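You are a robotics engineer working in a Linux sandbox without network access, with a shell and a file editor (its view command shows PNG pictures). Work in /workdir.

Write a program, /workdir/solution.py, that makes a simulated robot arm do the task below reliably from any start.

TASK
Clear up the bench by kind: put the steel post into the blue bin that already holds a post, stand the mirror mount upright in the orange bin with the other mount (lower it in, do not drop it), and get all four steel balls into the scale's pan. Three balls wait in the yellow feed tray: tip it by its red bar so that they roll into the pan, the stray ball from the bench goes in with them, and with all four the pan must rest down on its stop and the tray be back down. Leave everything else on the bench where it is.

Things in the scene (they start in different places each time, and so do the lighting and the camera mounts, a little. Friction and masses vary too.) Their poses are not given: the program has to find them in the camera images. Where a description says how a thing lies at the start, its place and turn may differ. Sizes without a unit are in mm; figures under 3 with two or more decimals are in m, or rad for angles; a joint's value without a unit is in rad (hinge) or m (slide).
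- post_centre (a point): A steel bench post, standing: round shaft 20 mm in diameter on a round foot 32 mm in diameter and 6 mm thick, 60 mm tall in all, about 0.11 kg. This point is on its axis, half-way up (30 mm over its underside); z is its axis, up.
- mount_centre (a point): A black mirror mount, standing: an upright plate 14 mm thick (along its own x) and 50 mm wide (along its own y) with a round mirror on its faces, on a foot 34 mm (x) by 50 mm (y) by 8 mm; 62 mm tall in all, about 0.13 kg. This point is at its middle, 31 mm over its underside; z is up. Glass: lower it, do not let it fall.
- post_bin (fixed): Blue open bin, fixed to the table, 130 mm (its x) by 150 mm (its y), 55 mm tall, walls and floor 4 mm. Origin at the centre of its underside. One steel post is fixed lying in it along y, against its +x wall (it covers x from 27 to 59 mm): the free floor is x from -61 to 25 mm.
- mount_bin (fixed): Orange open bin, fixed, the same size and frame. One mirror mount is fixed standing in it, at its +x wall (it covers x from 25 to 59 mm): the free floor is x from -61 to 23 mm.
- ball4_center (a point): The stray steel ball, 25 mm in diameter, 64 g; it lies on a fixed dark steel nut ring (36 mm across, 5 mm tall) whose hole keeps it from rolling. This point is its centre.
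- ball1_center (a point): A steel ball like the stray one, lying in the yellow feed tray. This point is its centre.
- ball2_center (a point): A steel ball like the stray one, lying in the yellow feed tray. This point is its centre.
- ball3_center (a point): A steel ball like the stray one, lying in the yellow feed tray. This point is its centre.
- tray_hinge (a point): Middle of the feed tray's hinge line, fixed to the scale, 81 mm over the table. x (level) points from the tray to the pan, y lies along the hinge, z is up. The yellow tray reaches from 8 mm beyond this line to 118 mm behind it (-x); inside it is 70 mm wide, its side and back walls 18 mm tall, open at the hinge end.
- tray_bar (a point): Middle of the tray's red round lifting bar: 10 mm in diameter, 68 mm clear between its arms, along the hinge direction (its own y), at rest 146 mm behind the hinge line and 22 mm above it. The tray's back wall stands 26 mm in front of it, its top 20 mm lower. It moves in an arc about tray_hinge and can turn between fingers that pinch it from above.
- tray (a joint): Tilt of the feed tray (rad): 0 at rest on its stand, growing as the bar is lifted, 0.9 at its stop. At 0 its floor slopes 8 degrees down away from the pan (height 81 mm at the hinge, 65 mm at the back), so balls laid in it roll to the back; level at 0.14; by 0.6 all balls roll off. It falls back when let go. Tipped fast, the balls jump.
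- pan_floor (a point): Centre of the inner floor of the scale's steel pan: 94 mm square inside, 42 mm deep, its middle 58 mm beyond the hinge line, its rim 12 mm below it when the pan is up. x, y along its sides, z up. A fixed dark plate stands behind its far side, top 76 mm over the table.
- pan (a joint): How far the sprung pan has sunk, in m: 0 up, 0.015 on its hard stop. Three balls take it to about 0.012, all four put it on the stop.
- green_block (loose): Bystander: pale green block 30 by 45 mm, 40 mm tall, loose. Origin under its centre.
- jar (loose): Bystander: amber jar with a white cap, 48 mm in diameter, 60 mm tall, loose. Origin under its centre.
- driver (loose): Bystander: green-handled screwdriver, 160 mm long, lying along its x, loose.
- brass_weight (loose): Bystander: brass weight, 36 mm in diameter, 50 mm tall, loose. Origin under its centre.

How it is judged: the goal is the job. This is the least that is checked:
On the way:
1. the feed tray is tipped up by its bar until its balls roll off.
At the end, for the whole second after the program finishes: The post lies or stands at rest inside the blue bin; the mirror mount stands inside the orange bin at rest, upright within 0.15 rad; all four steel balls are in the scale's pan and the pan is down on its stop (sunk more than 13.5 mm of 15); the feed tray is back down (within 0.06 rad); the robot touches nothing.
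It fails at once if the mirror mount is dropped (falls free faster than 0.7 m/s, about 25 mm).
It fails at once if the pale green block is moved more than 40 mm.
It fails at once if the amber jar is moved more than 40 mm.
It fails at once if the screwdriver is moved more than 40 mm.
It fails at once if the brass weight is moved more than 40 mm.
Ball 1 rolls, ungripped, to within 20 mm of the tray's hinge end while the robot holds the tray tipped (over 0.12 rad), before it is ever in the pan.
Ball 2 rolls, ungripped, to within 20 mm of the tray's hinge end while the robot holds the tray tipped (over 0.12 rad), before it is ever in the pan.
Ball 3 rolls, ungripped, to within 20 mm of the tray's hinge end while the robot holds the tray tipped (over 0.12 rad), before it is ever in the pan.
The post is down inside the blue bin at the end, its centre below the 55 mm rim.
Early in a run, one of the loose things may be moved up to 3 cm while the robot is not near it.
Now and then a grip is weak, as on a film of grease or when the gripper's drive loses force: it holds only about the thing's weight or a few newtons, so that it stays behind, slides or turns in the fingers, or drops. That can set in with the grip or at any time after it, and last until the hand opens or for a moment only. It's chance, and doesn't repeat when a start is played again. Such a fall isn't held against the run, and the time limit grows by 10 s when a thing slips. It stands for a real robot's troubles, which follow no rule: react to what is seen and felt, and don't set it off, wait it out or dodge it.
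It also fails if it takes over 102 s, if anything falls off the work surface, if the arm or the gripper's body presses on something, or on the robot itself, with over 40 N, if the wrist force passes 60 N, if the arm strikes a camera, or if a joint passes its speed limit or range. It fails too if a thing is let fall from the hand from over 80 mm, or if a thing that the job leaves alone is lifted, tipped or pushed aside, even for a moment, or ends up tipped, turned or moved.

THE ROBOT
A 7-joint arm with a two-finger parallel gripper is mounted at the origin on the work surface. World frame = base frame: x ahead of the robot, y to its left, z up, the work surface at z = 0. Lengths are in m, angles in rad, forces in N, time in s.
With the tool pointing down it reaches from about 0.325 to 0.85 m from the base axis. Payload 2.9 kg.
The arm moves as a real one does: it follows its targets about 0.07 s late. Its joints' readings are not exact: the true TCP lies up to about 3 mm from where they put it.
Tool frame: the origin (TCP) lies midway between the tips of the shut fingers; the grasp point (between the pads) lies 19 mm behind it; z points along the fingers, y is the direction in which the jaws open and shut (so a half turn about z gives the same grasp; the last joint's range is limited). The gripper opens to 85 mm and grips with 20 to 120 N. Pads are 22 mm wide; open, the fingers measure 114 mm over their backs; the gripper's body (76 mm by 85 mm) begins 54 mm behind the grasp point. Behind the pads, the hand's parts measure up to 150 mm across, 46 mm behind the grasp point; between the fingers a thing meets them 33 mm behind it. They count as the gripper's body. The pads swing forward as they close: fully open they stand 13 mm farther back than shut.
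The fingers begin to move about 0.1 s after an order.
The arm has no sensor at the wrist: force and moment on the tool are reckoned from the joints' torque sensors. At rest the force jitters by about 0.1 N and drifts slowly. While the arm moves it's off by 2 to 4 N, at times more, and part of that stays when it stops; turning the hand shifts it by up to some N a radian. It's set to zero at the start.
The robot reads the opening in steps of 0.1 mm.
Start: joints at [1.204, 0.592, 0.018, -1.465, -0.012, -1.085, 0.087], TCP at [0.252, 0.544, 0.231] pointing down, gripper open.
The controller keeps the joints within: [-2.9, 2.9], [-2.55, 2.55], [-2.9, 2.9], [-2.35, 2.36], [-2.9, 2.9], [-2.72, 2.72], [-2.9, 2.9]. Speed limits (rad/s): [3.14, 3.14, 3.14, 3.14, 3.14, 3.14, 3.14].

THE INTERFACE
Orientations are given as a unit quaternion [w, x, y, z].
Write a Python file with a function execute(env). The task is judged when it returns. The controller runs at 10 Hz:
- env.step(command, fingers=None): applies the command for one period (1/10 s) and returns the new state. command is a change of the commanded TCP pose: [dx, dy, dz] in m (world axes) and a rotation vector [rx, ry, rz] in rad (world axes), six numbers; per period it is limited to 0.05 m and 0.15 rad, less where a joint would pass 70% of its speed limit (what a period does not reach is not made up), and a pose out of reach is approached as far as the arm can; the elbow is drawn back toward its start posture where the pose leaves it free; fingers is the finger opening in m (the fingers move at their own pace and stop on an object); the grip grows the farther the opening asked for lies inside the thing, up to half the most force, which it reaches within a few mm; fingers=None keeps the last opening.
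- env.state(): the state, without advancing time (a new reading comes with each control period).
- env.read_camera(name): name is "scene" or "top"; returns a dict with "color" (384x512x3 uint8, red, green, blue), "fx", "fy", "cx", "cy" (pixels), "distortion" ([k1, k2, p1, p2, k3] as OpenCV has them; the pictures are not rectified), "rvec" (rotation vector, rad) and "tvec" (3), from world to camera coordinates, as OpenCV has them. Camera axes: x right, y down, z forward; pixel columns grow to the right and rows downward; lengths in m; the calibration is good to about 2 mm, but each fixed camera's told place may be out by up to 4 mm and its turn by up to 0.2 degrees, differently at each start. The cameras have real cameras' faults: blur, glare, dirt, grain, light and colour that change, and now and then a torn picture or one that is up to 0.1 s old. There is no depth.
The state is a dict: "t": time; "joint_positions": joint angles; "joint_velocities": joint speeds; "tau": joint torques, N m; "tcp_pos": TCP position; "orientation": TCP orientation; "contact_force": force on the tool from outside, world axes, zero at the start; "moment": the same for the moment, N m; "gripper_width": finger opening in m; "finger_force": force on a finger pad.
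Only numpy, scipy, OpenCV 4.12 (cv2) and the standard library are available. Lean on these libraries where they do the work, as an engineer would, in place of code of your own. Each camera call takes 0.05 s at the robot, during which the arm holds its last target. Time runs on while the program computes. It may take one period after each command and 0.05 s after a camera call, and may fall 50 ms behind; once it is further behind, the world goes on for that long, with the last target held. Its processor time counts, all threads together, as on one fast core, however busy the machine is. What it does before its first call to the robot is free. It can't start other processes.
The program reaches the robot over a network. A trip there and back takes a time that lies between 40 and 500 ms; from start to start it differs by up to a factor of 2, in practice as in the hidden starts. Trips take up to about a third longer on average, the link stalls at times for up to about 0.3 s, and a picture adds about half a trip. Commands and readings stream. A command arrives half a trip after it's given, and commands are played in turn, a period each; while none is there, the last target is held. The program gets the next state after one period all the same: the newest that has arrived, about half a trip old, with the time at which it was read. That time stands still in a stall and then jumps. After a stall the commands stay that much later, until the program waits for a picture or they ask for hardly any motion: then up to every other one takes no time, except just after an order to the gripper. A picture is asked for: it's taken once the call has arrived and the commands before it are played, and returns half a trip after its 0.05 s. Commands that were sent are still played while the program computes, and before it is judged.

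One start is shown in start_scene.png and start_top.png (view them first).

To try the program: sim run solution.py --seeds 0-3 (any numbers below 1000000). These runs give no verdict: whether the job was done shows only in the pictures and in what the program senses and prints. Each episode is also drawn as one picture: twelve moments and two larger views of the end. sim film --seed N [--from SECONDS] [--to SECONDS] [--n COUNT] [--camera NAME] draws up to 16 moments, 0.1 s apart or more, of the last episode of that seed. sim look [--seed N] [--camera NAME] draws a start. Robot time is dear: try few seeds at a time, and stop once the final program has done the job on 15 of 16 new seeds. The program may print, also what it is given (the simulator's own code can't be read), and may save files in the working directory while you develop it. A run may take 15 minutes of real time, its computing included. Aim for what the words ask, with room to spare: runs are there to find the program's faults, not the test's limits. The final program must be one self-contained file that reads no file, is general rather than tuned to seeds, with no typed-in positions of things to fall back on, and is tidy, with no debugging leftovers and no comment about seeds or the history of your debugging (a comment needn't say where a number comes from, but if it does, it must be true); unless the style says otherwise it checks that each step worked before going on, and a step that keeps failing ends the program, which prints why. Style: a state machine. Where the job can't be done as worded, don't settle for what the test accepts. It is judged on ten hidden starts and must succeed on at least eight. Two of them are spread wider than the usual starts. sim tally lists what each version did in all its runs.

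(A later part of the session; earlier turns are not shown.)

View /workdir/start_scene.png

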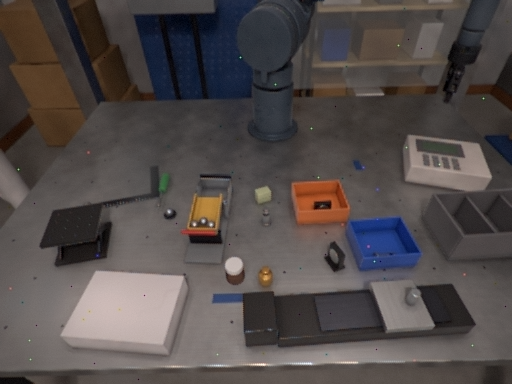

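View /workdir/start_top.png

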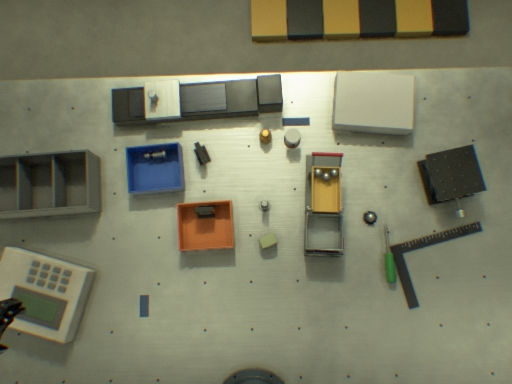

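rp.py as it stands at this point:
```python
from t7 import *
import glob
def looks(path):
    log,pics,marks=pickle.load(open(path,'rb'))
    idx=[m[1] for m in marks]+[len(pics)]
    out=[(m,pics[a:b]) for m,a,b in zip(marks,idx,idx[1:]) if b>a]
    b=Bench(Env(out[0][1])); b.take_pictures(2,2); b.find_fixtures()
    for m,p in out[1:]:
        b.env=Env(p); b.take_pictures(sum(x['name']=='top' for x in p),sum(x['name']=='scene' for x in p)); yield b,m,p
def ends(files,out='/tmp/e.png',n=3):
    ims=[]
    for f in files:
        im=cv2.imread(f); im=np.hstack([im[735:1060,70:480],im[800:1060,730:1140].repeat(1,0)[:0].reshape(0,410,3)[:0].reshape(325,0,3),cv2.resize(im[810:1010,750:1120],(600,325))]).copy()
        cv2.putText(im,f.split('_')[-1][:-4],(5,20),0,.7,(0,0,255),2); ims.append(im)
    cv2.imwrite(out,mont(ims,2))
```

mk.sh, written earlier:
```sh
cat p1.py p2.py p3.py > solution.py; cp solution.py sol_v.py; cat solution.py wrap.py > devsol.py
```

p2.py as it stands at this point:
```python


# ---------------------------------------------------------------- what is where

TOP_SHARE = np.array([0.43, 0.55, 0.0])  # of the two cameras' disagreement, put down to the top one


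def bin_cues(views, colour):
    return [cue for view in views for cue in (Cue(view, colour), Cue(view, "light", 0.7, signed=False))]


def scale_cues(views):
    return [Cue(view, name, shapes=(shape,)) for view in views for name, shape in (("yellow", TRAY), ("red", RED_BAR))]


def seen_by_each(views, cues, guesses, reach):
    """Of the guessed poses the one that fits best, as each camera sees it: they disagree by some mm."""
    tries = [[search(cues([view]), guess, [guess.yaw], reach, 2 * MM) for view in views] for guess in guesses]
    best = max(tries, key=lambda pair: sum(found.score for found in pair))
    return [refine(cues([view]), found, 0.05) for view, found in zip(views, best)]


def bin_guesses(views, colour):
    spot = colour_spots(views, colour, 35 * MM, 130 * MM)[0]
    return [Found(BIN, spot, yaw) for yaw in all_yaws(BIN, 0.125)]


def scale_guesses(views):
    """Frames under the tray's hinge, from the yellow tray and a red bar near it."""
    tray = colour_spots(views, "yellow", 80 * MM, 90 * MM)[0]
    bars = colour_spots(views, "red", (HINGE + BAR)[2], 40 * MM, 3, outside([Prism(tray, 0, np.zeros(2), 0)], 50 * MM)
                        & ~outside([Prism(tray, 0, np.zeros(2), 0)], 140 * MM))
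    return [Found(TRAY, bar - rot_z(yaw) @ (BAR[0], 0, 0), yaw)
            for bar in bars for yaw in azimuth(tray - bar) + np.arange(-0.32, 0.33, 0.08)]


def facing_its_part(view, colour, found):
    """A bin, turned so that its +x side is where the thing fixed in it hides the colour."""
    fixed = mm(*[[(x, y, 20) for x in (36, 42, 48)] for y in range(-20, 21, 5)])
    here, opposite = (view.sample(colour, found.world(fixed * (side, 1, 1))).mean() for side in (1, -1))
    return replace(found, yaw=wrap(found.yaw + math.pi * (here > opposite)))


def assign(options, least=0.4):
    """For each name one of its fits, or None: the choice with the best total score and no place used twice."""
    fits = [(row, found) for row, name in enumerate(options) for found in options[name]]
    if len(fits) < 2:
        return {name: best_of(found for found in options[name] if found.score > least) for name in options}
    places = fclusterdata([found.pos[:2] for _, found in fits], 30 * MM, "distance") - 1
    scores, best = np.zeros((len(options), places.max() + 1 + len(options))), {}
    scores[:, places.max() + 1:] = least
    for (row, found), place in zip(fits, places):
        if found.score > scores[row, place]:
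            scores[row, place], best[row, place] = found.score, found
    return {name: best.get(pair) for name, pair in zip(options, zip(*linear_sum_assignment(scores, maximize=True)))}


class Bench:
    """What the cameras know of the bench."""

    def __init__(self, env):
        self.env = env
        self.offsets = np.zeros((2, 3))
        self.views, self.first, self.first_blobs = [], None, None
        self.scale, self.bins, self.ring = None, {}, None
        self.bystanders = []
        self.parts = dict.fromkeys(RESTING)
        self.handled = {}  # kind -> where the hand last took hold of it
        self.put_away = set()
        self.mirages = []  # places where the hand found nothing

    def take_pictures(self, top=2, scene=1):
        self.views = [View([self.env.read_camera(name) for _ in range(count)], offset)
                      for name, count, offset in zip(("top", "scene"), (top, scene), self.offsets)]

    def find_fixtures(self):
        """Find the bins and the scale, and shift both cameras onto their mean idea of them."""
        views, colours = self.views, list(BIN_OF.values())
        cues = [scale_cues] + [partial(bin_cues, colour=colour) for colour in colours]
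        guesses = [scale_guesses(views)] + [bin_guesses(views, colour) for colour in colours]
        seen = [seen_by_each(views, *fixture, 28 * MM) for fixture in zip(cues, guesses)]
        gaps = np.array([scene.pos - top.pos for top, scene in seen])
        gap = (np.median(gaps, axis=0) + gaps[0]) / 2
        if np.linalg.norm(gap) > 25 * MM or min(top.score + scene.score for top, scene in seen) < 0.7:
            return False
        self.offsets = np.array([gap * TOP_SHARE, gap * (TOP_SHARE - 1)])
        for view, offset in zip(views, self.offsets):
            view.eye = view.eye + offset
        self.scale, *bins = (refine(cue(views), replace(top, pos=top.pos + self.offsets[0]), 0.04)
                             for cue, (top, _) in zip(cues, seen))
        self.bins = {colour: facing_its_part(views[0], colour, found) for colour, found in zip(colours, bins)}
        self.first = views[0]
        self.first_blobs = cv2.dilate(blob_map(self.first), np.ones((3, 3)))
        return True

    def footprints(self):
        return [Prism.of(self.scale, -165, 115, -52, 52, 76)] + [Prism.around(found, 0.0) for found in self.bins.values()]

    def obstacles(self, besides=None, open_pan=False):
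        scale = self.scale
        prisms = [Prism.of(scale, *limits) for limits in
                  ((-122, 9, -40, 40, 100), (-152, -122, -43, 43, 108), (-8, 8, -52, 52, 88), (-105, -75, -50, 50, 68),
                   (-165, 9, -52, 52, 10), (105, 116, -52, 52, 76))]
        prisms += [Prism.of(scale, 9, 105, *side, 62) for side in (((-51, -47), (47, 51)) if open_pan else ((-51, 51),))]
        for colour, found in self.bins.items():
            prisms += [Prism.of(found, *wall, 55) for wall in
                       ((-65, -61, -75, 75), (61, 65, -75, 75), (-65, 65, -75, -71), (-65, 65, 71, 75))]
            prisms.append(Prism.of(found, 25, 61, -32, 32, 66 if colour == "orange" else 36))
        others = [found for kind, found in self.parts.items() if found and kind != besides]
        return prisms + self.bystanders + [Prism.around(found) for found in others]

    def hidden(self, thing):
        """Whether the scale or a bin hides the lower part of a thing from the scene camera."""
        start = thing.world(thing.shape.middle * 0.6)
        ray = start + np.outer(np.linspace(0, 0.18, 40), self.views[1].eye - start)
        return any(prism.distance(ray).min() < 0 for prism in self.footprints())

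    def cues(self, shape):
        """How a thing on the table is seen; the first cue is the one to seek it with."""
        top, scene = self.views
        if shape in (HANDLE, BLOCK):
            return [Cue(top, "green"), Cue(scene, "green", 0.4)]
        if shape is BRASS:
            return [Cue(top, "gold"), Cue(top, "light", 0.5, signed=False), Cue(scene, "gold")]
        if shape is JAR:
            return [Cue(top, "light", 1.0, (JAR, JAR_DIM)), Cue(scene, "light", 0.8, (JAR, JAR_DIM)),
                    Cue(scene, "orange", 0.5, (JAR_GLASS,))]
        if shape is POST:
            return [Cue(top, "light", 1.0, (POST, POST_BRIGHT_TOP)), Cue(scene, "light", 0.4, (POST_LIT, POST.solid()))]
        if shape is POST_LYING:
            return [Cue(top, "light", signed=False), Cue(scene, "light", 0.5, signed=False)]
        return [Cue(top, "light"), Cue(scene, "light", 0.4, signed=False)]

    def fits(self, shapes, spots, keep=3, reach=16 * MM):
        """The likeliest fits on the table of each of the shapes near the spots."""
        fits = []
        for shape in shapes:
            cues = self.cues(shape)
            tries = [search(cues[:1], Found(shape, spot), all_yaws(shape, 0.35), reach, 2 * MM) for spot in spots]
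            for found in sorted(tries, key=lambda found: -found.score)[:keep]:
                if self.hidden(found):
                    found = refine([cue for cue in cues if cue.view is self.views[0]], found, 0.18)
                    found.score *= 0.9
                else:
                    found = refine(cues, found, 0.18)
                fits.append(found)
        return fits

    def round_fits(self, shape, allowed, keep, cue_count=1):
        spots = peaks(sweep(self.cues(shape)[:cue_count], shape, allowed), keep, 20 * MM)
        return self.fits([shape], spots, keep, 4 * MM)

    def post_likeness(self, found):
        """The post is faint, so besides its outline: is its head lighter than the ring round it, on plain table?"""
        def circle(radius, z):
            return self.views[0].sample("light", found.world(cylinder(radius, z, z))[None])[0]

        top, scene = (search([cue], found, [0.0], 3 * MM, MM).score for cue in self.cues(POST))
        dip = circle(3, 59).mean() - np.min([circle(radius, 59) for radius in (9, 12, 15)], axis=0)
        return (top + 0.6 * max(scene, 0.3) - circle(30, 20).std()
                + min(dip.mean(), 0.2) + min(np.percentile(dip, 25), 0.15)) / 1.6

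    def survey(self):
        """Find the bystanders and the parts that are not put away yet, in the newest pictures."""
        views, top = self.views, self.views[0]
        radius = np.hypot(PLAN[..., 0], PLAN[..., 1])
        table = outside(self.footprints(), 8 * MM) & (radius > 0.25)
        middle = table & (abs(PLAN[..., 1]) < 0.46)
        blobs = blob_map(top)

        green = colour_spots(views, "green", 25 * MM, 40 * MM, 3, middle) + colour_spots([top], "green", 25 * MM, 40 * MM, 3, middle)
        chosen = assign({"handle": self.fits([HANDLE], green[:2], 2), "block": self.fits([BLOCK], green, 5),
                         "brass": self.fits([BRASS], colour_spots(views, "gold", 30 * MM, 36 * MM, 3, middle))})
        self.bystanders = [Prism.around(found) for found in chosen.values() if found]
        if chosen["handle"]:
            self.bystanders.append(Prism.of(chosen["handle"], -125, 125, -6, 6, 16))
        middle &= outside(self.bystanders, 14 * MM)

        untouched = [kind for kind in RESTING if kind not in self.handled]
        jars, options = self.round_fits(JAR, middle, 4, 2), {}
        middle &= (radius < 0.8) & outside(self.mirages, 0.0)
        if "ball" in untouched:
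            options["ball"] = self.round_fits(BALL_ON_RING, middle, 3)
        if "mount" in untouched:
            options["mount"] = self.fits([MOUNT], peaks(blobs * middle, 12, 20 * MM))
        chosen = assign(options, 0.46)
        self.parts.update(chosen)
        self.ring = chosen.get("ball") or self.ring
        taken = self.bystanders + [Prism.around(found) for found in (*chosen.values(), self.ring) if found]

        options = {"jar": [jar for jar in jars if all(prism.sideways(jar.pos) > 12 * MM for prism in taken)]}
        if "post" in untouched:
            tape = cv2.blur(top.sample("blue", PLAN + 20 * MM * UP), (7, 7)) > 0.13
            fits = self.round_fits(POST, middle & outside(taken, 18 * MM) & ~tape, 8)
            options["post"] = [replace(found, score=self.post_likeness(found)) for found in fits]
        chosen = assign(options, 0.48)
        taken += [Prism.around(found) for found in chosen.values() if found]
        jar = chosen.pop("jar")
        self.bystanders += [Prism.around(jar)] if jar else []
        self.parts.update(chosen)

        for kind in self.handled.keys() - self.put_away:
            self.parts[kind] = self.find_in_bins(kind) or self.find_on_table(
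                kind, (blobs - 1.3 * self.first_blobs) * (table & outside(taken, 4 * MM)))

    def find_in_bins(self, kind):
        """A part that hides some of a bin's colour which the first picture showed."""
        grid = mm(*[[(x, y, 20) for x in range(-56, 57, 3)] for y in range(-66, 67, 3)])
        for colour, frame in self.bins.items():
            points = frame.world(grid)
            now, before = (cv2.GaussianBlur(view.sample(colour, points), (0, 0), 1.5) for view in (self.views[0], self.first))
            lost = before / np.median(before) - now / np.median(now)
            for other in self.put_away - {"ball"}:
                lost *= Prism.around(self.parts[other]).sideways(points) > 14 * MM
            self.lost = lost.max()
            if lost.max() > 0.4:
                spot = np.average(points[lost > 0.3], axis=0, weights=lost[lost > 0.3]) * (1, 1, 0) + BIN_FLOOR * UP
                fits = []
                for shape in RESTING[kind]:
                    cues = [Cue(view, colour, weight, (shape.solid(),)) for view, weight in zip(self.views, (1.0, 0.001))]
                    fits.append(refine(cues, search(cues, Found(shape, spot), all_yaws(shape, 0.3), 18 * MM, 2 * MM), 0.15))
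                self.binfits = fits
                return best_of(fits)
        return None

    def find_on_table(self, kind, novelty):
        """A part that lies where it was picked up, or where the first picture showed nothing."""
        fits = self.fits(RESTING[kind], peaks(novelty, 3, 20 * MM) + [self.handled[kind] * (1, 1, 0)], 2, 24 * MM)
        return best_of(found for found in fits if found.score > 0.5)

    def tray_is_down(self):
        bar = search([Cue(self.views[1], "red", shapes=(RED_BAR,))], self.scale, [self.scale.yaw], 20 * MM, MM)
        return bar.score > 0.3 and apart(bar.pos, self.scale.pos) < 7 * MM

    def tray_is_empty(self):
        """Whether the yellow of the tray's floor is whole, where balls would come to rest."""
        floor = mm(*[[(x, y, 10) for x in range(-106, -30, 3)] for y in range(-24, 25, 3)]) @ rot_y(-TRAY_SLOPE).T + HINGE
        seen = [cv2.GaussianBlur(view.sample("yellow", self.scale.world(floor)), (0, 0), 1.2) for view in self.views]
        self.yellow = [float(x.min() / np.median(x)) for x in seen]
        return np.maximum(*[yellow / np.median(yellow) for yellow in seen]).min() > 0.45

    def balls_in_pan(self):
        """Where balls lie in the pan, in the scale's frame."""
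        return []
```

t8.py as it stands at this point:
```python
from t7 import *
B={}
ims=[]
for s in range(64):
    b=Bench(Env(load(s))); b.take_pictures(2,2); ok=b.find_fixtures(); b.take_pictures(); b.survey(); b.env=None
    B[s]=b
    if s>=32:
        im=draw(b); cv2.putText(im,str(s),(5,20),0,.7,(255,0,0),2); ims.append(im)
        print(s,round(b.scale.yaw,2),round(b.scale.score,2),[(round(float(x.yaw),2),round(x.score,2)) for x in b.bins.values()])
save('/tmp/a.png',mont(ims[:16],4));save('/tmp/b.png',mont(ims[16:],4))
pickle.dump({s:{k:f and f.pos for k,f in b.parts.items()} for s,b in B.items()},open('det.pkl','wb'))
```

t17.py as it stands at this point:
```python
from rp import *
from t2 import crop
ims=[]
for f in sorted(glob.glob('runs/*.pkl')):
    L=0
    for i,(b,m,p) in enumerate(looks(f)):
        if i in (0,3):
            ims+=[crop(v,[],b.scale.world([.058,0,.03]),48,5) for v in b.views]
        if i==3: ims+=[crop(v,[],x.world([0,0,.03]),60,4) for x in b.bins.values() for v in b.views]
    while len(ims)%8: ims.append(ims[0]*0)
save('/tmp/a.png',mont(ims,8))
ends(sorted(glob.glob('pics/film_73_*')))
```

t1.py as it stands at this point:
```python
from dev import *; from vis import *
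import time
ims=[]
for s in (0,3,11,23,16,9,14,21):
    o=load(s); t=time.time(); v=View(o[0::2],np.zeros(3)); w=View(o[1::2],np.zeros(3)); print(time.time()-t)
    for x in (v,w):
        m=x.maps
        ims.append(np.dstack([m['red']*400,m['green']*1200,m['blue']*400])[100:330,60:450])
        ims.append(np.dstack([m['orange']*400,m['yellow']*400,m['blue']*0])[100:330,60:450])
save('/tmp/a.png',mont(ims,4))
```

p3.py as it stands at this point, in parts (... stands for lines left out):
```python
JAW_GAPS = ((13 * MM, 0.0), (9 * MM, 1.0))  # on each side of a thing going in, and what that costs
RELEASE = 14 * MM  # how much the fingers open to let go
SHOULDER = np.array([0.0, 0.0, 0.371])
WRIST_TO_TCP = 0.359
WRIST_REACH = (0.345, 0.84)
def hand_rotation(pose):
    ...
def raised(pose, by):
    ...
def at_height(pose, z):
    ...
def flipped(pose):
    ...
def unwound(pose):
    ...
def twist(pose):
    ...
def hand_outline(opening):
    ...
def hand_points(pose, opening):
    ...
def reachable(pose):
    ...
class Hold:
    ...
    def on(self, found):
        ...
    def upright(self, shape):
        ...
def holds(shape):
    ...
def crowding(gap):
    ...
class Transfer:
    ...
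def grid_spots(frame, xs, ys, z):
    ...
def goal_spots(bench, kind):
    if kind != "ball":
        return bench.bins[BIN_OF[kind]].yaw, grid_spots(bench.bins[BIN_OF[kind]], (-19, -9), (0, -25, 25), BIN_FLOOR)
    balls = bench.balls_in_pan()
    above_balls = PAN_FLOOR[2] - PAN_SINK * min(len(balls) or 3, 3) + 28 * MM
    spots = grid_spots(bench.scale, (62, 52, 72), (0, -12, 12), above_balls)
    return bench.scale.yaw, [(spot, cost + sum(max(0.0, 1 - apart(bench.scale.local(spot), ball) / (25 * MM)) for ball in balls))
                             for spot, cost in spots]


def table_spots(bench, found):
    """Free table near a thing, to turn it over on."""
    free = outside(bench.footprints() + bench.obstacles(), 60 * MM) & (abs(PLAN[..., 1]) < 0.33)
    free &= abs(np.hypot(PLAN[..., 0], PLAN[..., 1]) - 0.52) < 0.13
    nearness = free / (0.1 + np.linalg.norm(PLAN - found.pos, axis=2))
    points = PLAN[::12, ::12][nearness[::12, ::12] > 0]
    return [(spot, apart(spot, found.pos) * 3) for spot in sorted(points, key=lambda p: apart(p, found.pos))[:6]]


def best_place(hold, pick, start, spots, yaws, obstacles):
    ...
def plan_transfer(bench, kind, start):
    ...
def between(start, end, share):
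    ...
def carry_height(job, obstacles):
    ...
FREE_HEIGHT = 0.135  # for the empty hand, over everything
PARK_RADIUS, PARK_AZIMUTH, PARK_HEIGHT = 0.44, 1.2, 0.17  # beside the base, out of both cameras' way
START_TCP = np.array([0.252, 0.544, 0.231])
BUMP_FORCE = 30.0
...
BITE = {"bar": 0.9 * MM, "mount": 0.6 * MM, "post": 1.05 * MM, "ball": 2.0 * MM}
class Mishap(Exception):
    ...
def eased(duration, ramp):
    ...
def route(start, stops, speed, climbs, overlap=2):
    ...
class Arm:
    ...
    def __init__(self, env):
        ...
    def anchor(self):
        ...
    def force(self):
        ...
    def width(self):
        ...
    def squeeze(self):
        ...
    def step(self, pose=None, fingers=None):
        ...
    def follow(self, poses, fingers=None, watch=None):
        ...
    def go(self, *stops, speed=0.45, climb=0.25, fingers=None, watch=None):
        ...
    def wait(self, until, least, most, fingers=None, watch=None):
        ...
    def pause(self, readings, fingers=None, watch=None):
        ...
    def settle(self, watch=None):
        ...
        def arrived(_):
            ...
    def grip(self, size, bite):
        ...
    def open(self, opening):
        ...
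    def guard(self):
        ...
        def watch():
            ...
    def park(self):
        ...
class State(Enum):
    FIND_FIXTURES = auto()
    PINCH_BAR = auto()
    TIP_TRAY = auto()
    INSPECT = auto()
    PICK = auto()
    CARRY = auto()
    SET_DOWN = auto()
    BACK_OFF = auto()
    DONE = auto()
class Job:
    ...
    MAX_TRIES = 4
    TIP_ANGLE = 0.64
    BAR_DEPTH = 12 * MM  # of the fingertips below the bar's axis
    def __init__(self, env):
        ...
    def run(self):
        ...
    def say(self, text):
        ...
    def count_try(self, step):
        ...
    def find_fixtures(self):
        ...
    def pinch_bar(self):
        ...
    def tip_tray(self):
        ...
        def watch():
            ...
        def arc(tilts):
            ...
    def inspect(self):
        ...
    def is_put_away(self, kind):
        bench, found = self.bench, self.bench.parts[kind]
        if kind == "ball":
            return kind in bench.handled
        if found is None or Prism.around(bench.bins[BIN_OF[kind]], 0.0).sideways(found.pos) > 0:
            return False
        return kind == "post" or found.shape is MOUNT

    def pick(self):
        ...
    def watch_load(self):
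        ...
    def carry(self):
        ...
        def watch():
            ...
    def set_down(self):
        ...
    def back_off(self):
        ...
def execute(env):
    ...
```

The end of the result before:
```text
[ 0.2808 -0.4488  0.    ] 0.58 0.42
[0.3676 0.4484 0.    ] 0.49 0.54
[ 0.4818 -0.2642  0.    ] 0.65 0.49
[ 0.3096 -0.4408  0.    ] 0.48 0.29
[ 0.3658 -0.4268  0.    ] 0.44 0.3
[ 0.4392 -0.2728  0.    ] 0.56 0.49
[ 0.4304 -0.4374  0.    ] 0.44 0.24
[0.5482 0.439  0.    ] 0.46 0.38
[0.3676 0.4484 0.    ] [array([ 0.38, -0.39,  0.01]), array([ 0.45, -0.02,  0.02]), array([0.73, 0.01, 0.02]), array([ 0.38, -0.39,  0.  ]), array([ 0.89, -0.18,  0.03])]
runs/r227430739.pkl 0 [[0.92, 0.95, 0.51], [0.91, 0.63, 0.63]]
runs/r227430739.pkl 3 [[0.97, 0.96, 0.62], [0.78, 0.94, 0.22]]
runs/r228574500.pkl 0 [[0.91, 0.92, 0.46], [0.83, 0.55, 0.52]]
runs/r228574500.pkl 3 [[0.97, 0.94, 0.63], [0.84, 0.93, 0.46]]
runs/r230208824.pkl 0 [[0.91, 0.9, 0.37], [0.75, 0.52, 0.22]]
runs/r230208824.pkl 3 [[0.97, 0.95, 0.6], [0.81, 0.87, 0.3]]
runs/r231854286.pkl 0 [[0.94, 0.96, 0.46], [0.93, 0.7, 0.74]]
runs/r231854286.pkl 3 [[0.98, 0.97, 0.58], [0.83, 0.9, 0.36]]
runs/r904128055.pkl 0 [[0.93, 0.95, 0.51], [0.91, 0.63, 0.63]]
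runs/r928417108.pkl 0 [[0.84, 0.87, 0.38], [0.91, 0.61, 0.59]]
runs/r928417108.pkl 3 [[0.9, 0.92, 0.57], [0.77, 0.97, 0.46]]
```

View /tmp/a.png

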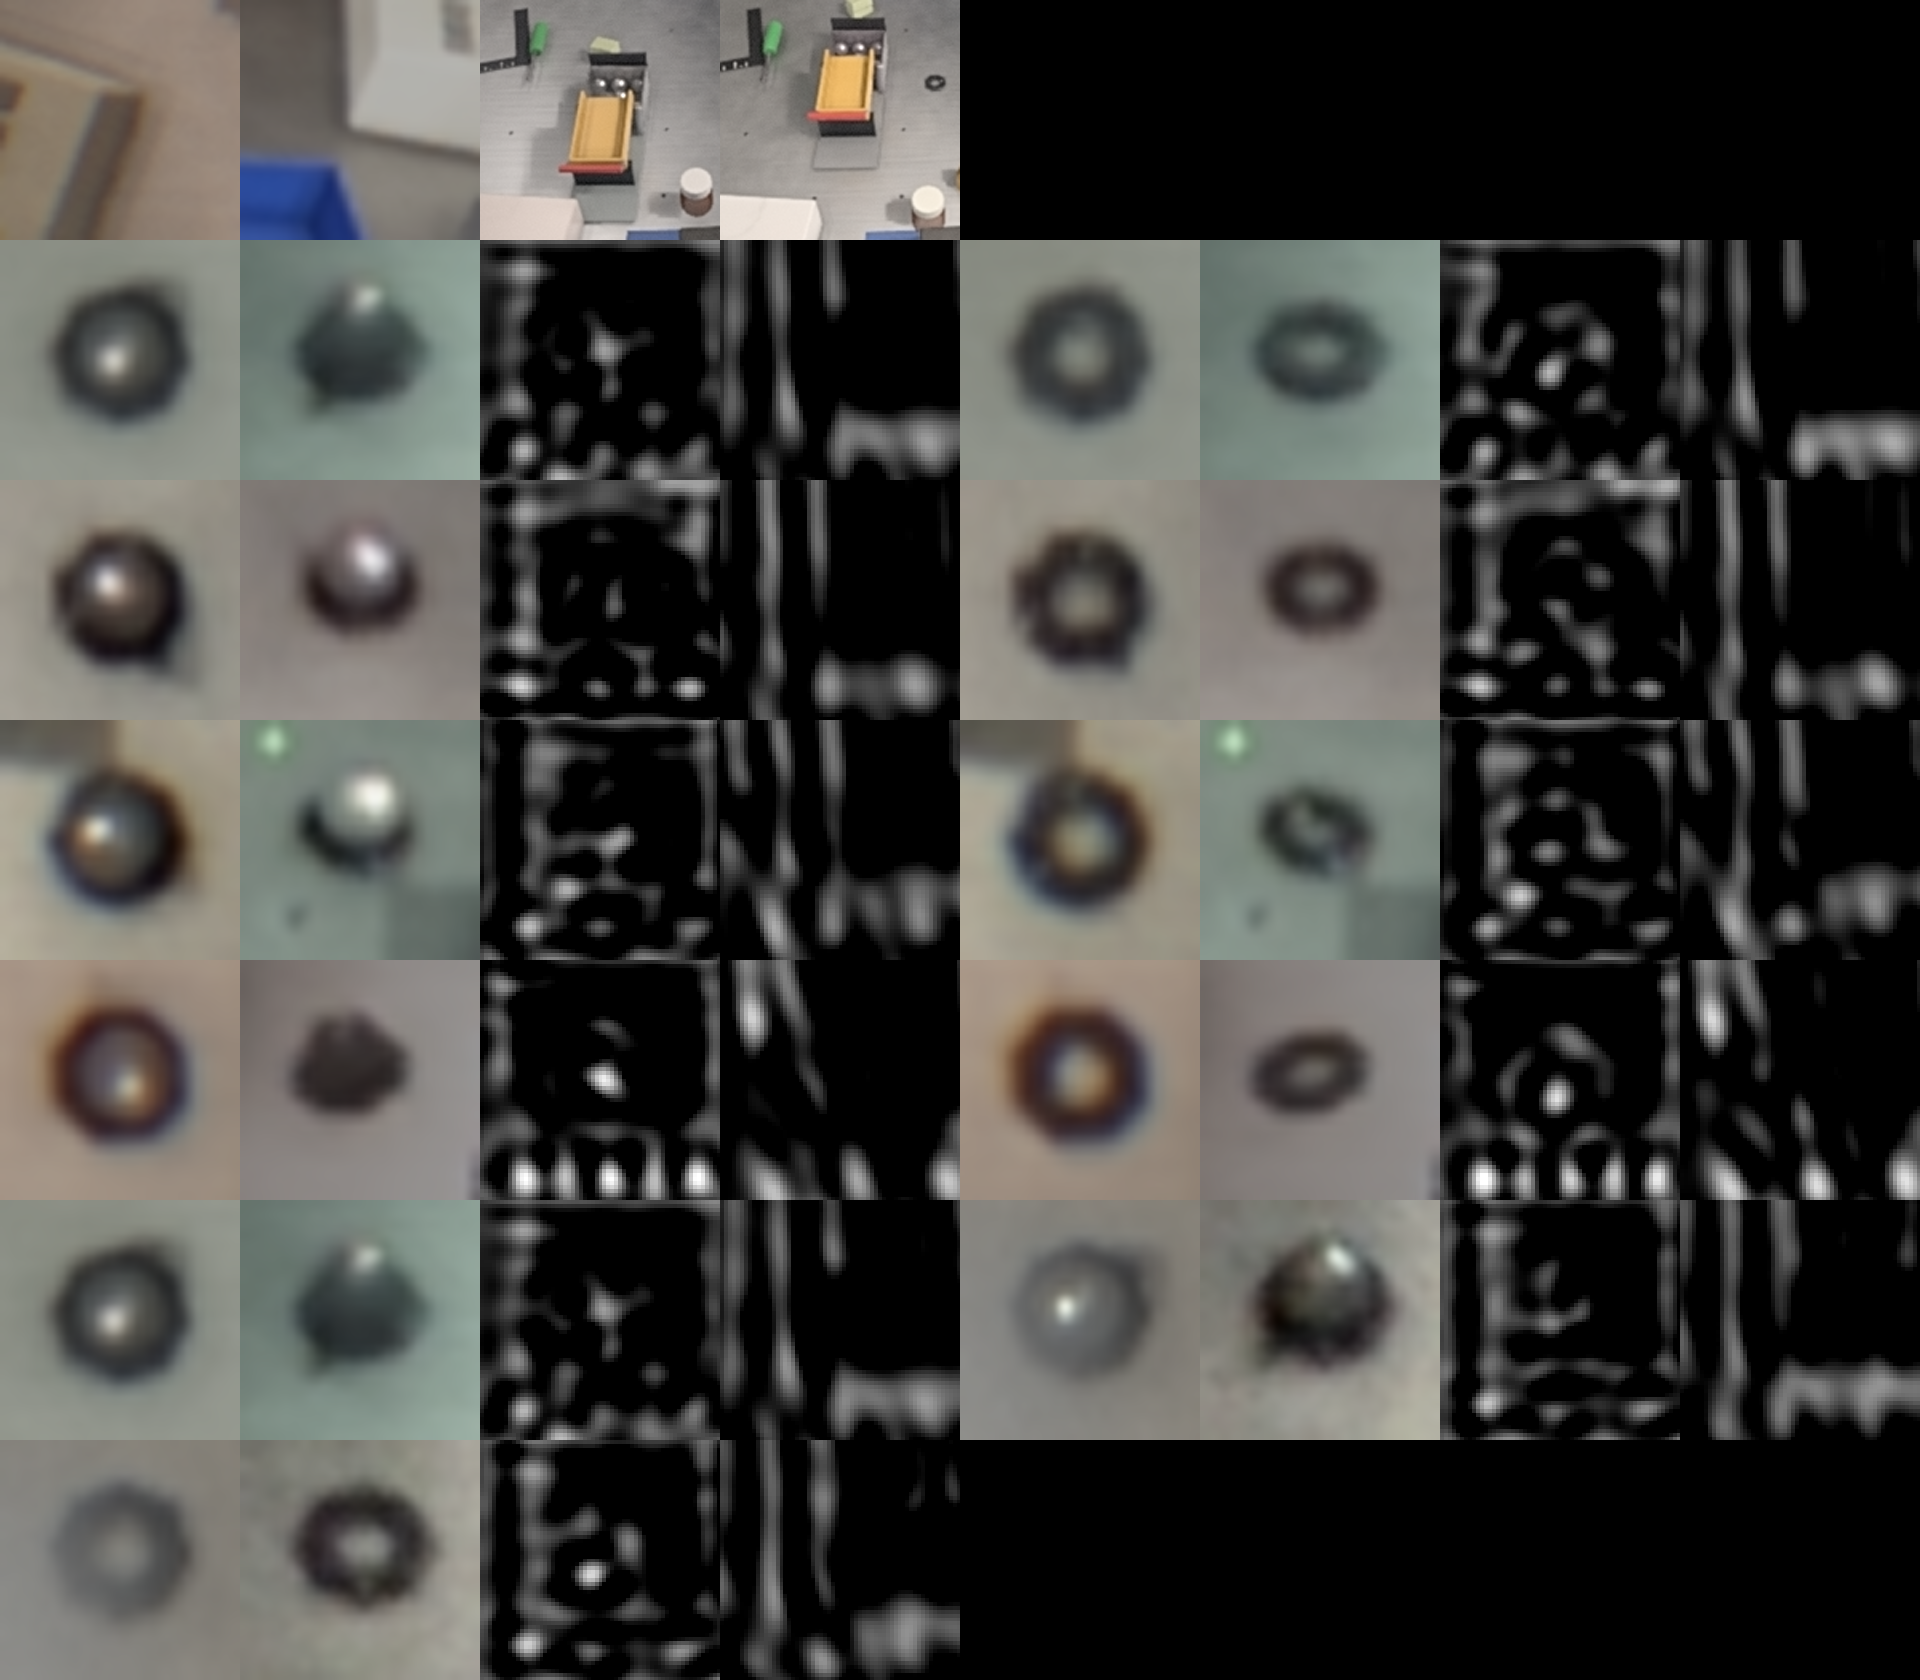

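```bash
cd /workdir; python3 - <<'E'
s=open('p2.py').read()
def rep(a,b):
    global s
    assert a in s,a
    s=s.replace(a,b)
rep('''        top, scene = (search([cue], found, [0.0], 3 * MM, MM).score for cue in self.cues(POST))
''','''        top, scene = self.cues(POST)
        found = search([top], found, [0.0], 4 * MM, 0.5 * MM)
        top, scene = found.score, search([scene], found, [0.0], 3 * MM, MM).score
''')
rep("middle &= (radius < 0.8) &","middle &= (radius < 0.8) & (abs(PLAN[..., 1]) < 0.42) &")
open('p2.py','w').write(s)
E
sh mk.sh; cat > t19.py <<'E'
from rp import *
lab=pickle.load(open('lab.pkl','rb')); M=[]
from multiprocessing import Pool
def one(s):
    b=Bench(Env(load(s))); b.take_pictures(2,2); b.find_fixtures(); b.take_pictures()
    pl=b.post_likeness; L=[]
    b.post_likeness=lambda f:(L.append((pl(f),f.pos)),pl(f))[1]
    b.survey(); e={k:round(apart(f.pos,lab[s][k])*1000) if f else 99 for k,f in b.parts.items()}
    if max(e.values())>9 or len(b.bystanders)<5: print('BAD',s,e,len(b.bystanders))
    t=max([x for x,p in L if apart(p,lab[s]['post'])<.012]+[0]); f=max(((x,p[:2].round(2).tolist()) for x,p in L if apart(p,lab[s]['post'])>.012))
    im=draw(b,res=.003); cv2.putText(im,str(s),(5,20),0,.7,(255,0,0),2)
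    return (round(float(t-f[0]),2),s,round(float(t),2),f[1]),im
R=Pool(4).map(one,range(64)); print(sorted(r[0] for r in R)[:8]); print(sorted(r[0][2] for r in R)[:5])
save('/tmp/b.png',mont([r[1][:160] for r in R],6))
E
python3 t19.py; cat > t20.py <<'E'
from rp import *
ims=[]
for f in sorted(glob.glob('runs/*.pkl')):
    for i,(b,m,p) in enumerate(looks(f)):
        if i in(0,3):
            G=b.scale.world(mm(*[[(x,y,34) for y in range(-48,49,2)] for x in range(10,107,2)]))
            L=b.views[0].sample('light',G); g=cv2.GaussianBlur(L,(0,0),1.5)
            xx,yy,xy=(cv2.Sobel(g,cv2.CV_32F,*d,scale=.25) for d in ((2,0),(0,2),(1,1)))
            h=-(xx+yy)/2-np.sqrt(((xx-yy)/2)**2+xy**2)
            r,c=np.nonzero((h>=cv2.dilate(h,np.ones((15,15))))&(h>0)); o=np.argsort(-h[r,c])[:7]
            print(i,[(10+2*int(r[k]),-48+2*int(c[k]),round(float(h[r[k],c[k]])*1000,1)) for k in o])
            ims+=[cv2.resize((L-L.mean())*200+120,(240,240),interpolation=2),cv2.resize(np.sqrt(np.maximum(h,0))*1200,(240,240),interpolation=2)]
save('/tmp/a.png',mont(ims,8))
E
python3 t20.py
```

View /tmp/a.png

View /tmp/b.png

```text
[(0.05, 40, 0.59, [0.38, -0.13]), (0.08, 59, 0.7, [0.29, 0.3]), (0.12, 38, 0.63, [0.71, -0.08]), (0.15, 2, 0.7, [0.41, -0.29]), (0.15, 23, 0.7, [0.75, -0.06]), (0.15, 30, 0.7, [0.41, 0.01]), (0.15, 37, 0.72, [0.27, 0.3]), (0.17, 53, 0.77, [0.7, -0.14])]
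[0.59, 0.63, 0.67, 0.69, 0.7]
0 [(94, 36, 38.7), (94, 2, 37.1), (94, -32, 29.1), (68, 4, 12.3), (74, -14, 4.6), (18, -8, 4.3), (34, 26, 3.8)]
3 [(64, -4, 49.4), (94, 34, 41.2), (94, 0, 33.8), (94, -32, 32.3), (72, -32, 6.7), (40, -6, 4.9), (20, 40, 4.0)]
0 [(92, 32, 60.0), (92, -2, 54.7), (106, -44, 21.0), (50, -8, 14.2), (10, -44, 8.6), (54, 26, 7.6), (12, 48, 4.7)]
3 [(90, -2, 67.9), (92, 32, 57.5), (60, -2, 57.1), (106, -44, 16.9), (10, -44, 6.2), (64, 22, 6.0), (12, 48, 3.8)]
0 [(92, 0, 77.9), (92, 34, 64.5), (58, 4, 16.2), (92, -32, 14.3), (34, 2, 10.6), (10, -40, 8.1), (70, -42, 6.3)]
3 [(92, 0, 82.0), (62, -6, 74.3), (92, 34, 66.3), (94, -32, 18.4), (76, -42, 14.7), (10, -40, 12.3), (34, 4, 10.9)]
0 [(96, 4, 37.3), (96, -28, 35.0), (96, 36, 34.0), (56, 2, 11.6), (24, -36, 5.3), (22, 40, 4.8), (56, 42, 4.5)]
3 [(66, -2, 54.8), (96, -30, 37.9), (96, 4, 37.9), (96, 36, 29.5), (52, 42, 7.2), (22, 40, 7.0), (82, -48, 4.7)]
0 [(94, 34, 38.3), (94, 2, 34.8), (94, -32, 31.6), (68, 4, 12.4), (76, -14, 6.0), (20, 26, 4.4), (18, -8, 4.0)]
0 [(94, 30, 66.8), (94, -4, 65.7), (106, -42, 17.2), (56, 8, 13.2), (74, 38, 11.6), (22, 0, 9.0), (20, 38, 7.6)]
3 [(94, 30, 68.4), (94, -4, 67.8), (66, -4, 65.7), (92, -28, 16.5), (74, 36, 12.6), (36, -4, 8.8), (22, 38, 7.1)]
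```

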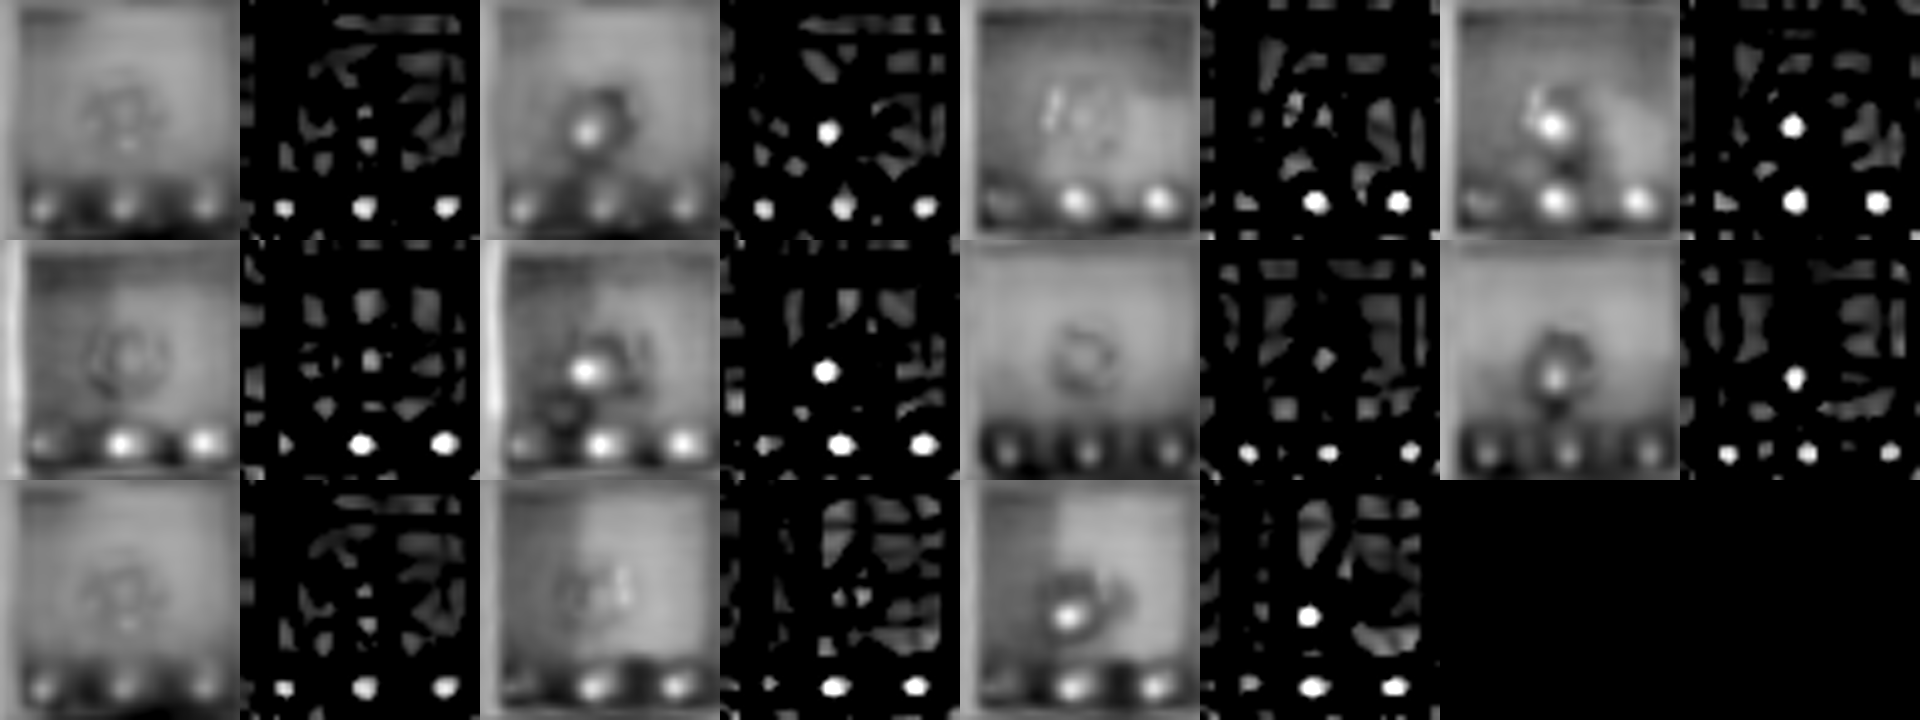

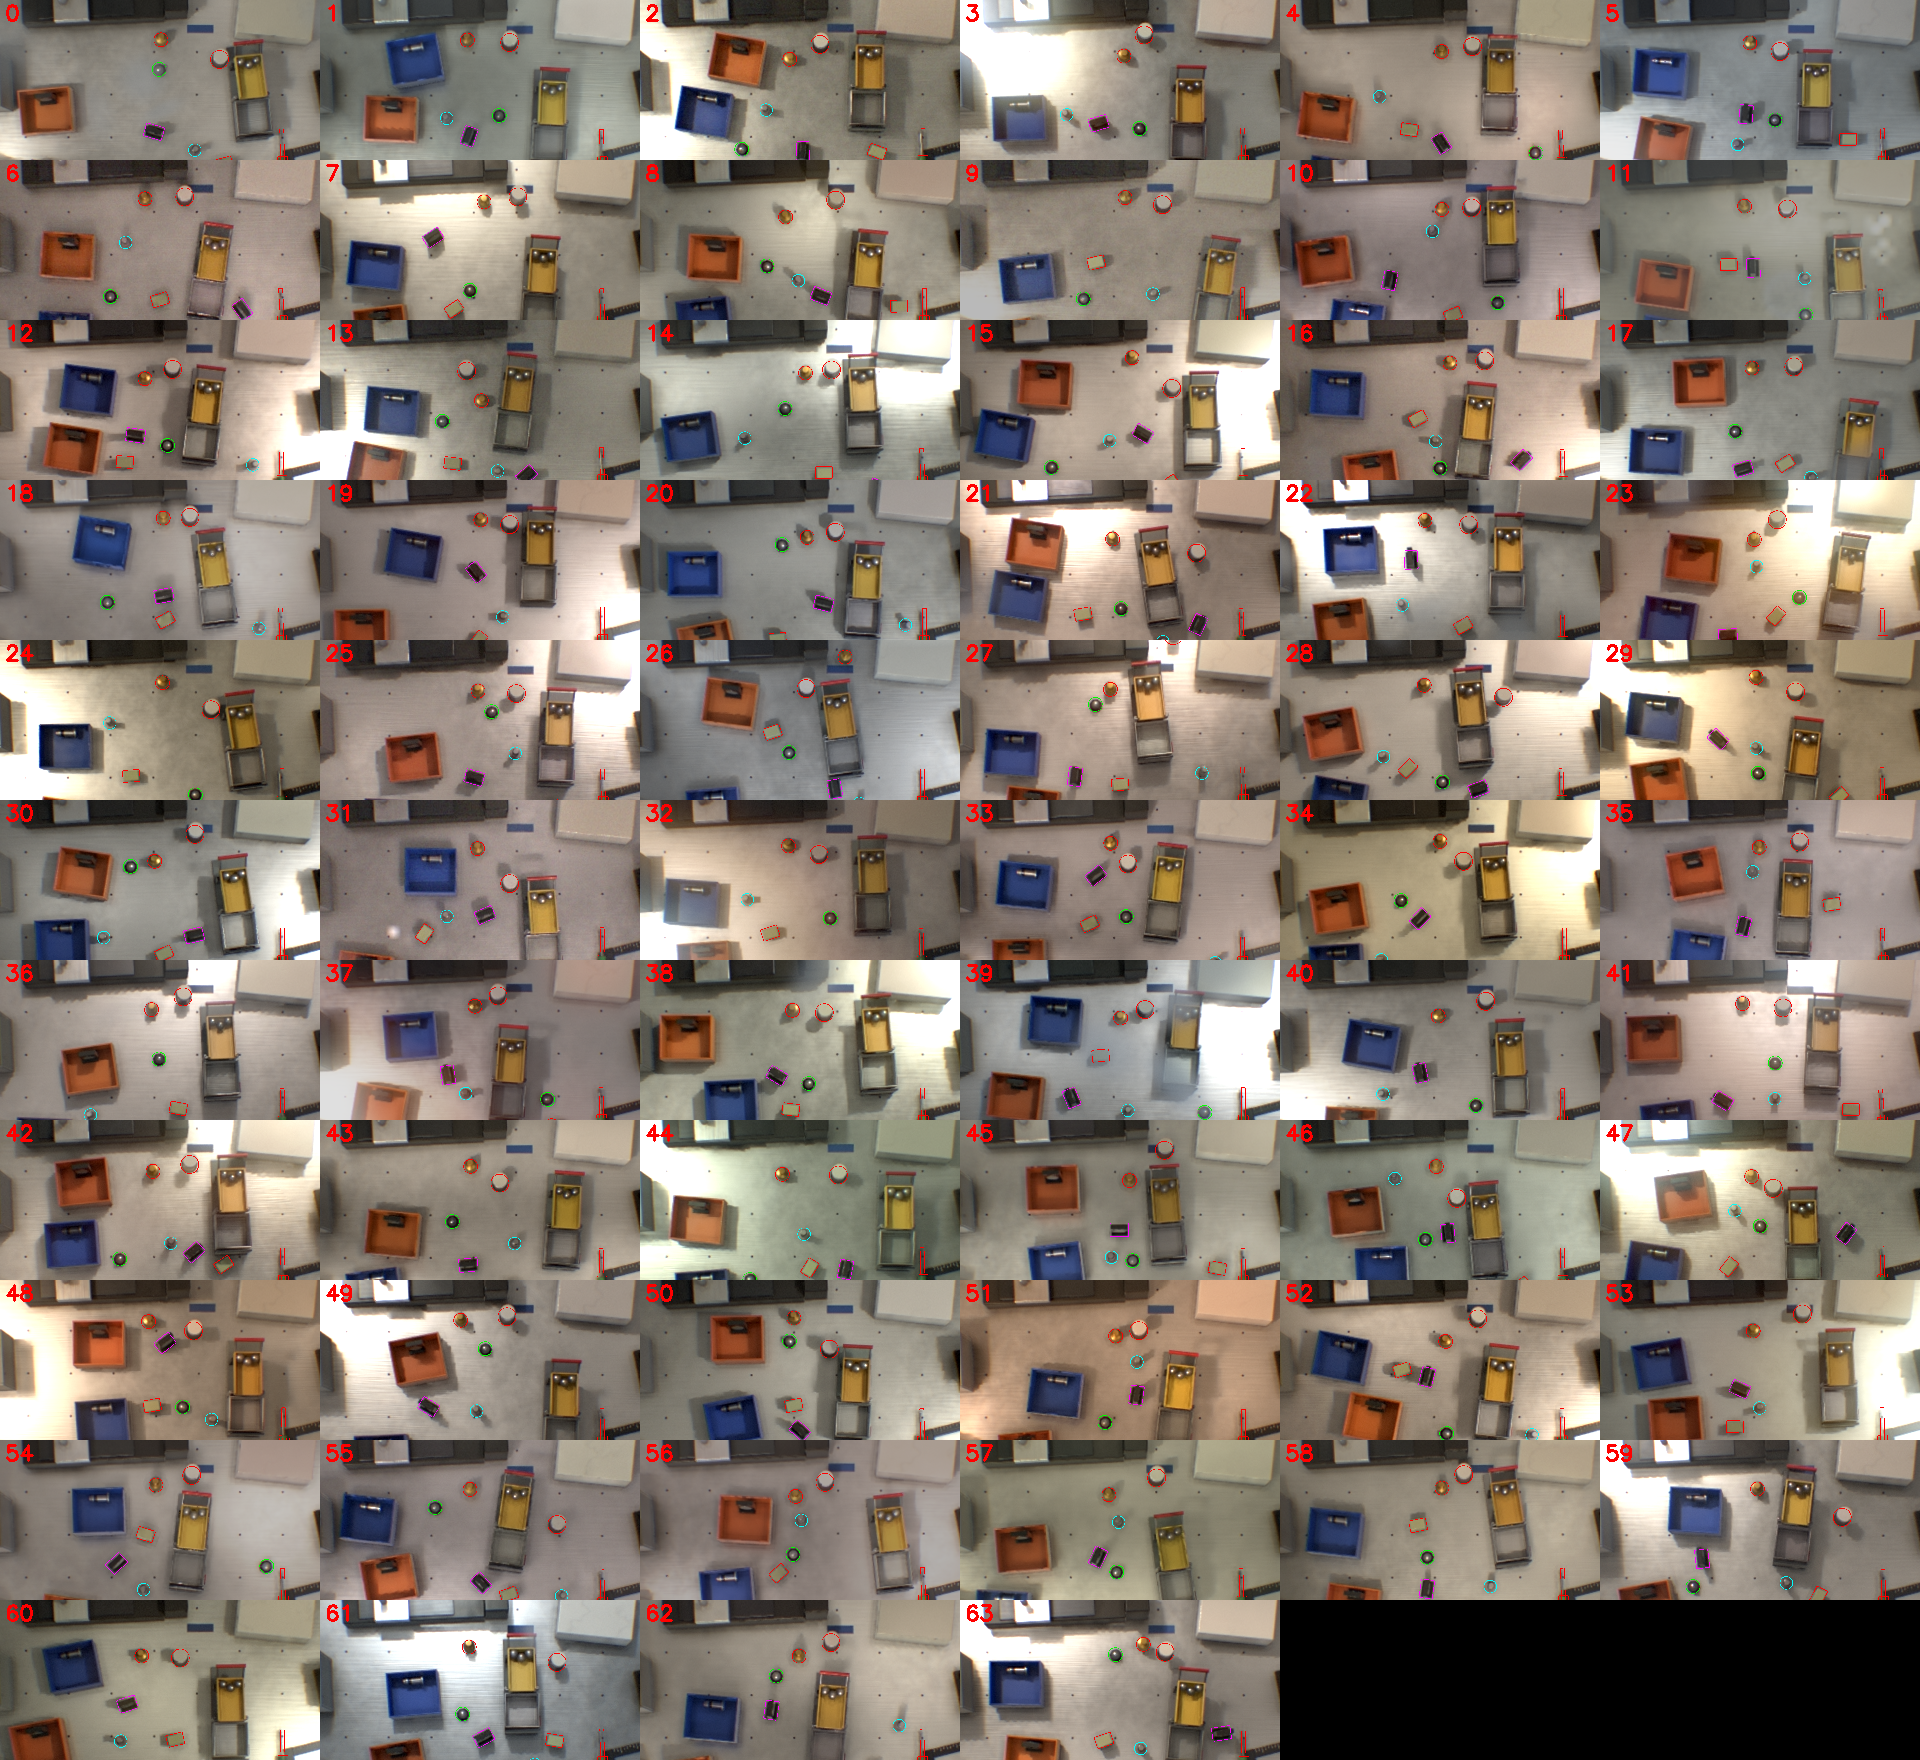

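```bash
cd /workdir; python3 - <<'E'
def rep(a,b):
    global s
    assert a in s,a
    s=s.replace(a,b)
s=open('p2.py').read()
a=s.index('    def balls_in_pan')
s=s[:a]+'''    def glints_in_pan(self):
        """Strengths of the bright spots in the pan, strongest first: each ball shows one."""
        points = mm(*[[(x, y, 34) for y in range(-44, 45, 2)] for x in range(14, 105, 2)])
        light = cv2.GaussianBlur(self.views[0].sample("light", self.scale.world(points)), (0, 0), 1.5)
        xx, yy, xy = (cv2.Sobel(light, cv2.CV_32F, *order, scale=0.25) for order in ((2, 0), (0, 2), (1, 1)))
        peaked = (-(xx + yy) / 2 - np.hypot((xx - yy) / 2, xy))[2:-2, 2:-2]
        return np.sort(peaked[peaked >= cv2.dilate(peaked, np.ones((17, 17)))])[::-1]

    def ring_is_empty(self):
        """Only the scene camera can tell; where it is hidden, the fingers have to."""
        full, empty = (search([Cue(self.views[1], "light")], replace(self.ring, shape=shape), [0.0], 3 * MM, MM).score
                       for shape in (BALL_ON_RING, RING))
        return empty > full - 0.08 and not self.hidden(self.ring)
'''
rep('''        fits = self.fits(RESTING[kind], peaks(novelty, 3, 20 * MM) + [self.handled[kind] * (1, 1, 0)], 2, 24 * MM)
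''','''        spots = peaks(novelty * (novelty > 0.0), 3, 20 * MM) + [self.handled[kind] * (1, 1, 0)] * (kind != "ball")
        fits = self.fits(RESTING[kind], spots, 2, 24 * MM)
        self.dbg = [(f.shape.name, f.pos.round(3), round(f.yaw, 2), round(f.score, 2)) for f in fits], [(p.round(3), float(novelty[(PLAN == p).all(2)][0].round(4))) for p in peaks(novelty, 3, 20 * MM)]
''')
open('p2.py','w').write(s)
s=open('p3.py').read()
a=s.index('    balls = bench.balls_in_pan()'); b=s.index('def table_spots')
s=s[:a]+'''    above_balls = PAN_FLOOR[2] - 3 * PAN_SINK + 27 * MM
    return bench.scale.yaw, grid_spots(bench.scale, (58, 64), (0,), above_balls)


'''+s[b:]
rep('''        if kind == "ball":
            return kind in bench.handled
''','''        if kind == "ball":
            return kind in bench.handled and found is None and bench.ring_is_empty()
''')
open('p3.py','w').write(s)
E
sh mk.sh; cat > inj.py <<'E'

def _inject(j,e):
    import random
    rnd=random.Random(_tm.time_ns()); plan={k:rnd.randint(*SPAN) for k in KINDS}; print('inject',plan); carry=j.carry; step=e.step; st={'n':None}
    def c():
        st['n']=plan.pop(j.transfer.kind,None)
        try: return carry()
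        finally: st['n']=None
    def s(cmd,f=None):
        if st['n'] is not None:
            st['n']-=1
            if st['n']==0: f=j.transfer.hold.size+.0012
        return step(cmd,f)
    j.carry=c; e.step=s
E
mkinj(){ (cat devsol.py inj.py; echo "KINDS=$1; SPAN=$2") > injsol.py; }; mkinj "('mount','post','ball')" "(5,16)"; rm runs/r9*; sim run injsol.py --seeds 5-8
```

```text
seed 5: ran (31.17 s, 2.99 s of it while the program computed)
  peaks (forces smoothed over 0.04 s; joint_speed as a share of its limit): {'wrist_N': 20.18, 'joint_speed': 0.29}
  printed:
    inject {'mount': 16, 'post': 9, 'ball': 13}
     14.2 s  tipped the tray
     17.1 s  picking up the mount, standing at [0.539 0.024 0.   ]
     25.8 s  CARRY: the mount slipped out of the fingers
    giving up: there is no room to move the mount, which is on its edge at [0.438 0.323 0.004]
    /workdir/runs/r427561017.pkl
seed 6: ran (65.25 s, 7.99 s of it while the program computed)
  peaks (forces smoothed over 0.04 s; joint_speed as a share of its limit): {'wrist_N': 21.85, 'joint_speed': 0.28}
  printed:
    inject {'mount': 8, 'post': 12, 'ball': 7}
     14.2 s  tipped the tray
     17.1 s  picking up the mount, standing at [ 0.432 -0.266  0.   ]
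     26.3 s  CARRY: the mount slipped out of the fingers
     29.3 s  picking up the mount, standing at [ 0.428 -0.266  0.   ]
     44.2 s  picking up the post, standing at [0.616 0.075 0.   ]
     52.8 s  CARRY: the post slipped out of the fingers
    giving up: finding the post failed 4 times (last mishap: the post slipped out of the fingers)
    /workdir/runs/r469558426.pkl
seed 7: ran (51.23 s, 8.57 s of it while the program computed)
  peaks (forces smoothed over 0.04 s; joint_speed as a share of its limit): {'wrist_N': 19.3, 'joint_speed': 0.35}
  printed:
    inject {'mount': 7, 'post': 12, 'ball': 12}
     14.4 s  tipped the tray
     17.3 s  picking up the mount, standing at [0.672 0.131 0.   ]
     24.9 s  CARRY: the mount slipped out of the fingers
     27.5 s  picking up the mount, on its face at [0.717 0.162 0.   ]
    giving up: finding the mount failed 4 times (last mishap: the mount slipped out of the fingers)
    /workdir/runs/r456853294.pkl
seed 8: ran (61.18 s, 5.31 s of it while the program computed)
  peaks (forces smoothed over 0.04 s; joint_speed as a share of its limit): {'wrist_N': 21.73, 'joint_speed': 0.65}
  printed:
    inject {'mount': 7, 'post': 6, 'ball': 7}
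     14.3 s  tipped the tray
     17.2 s  picking up the mount, standing at [ 0.474 -0.081  0.   ]
     25.8 s  CARRY: the mount slipped out of the fingers
     28.5 s  picking up the mount, on its edge at [ 0.468 -0.125  0.   ]
     44.7 s  picking up the mount, standing at [ 0.467 -0.143  0.   ]
     55.1 s  PICK: no grip on the mount (0.0 N at 48.5 mm)
    giving up: there is no room to move the mount, which is on its face at [0.486 0.141 0.   ]
    /workdir/runs/r464598987.pkl
seed 5 drawn, picture: /workdir/pics/film_77_5.png
seed 6 drawn, picture: /workdir/pics/film_77_6.png
seed 7 drawn, picture: /workdir/pics/film_77_7.png
seed 8 drawn, picture: /workdir/pics/film_77_8.png
4 run
```

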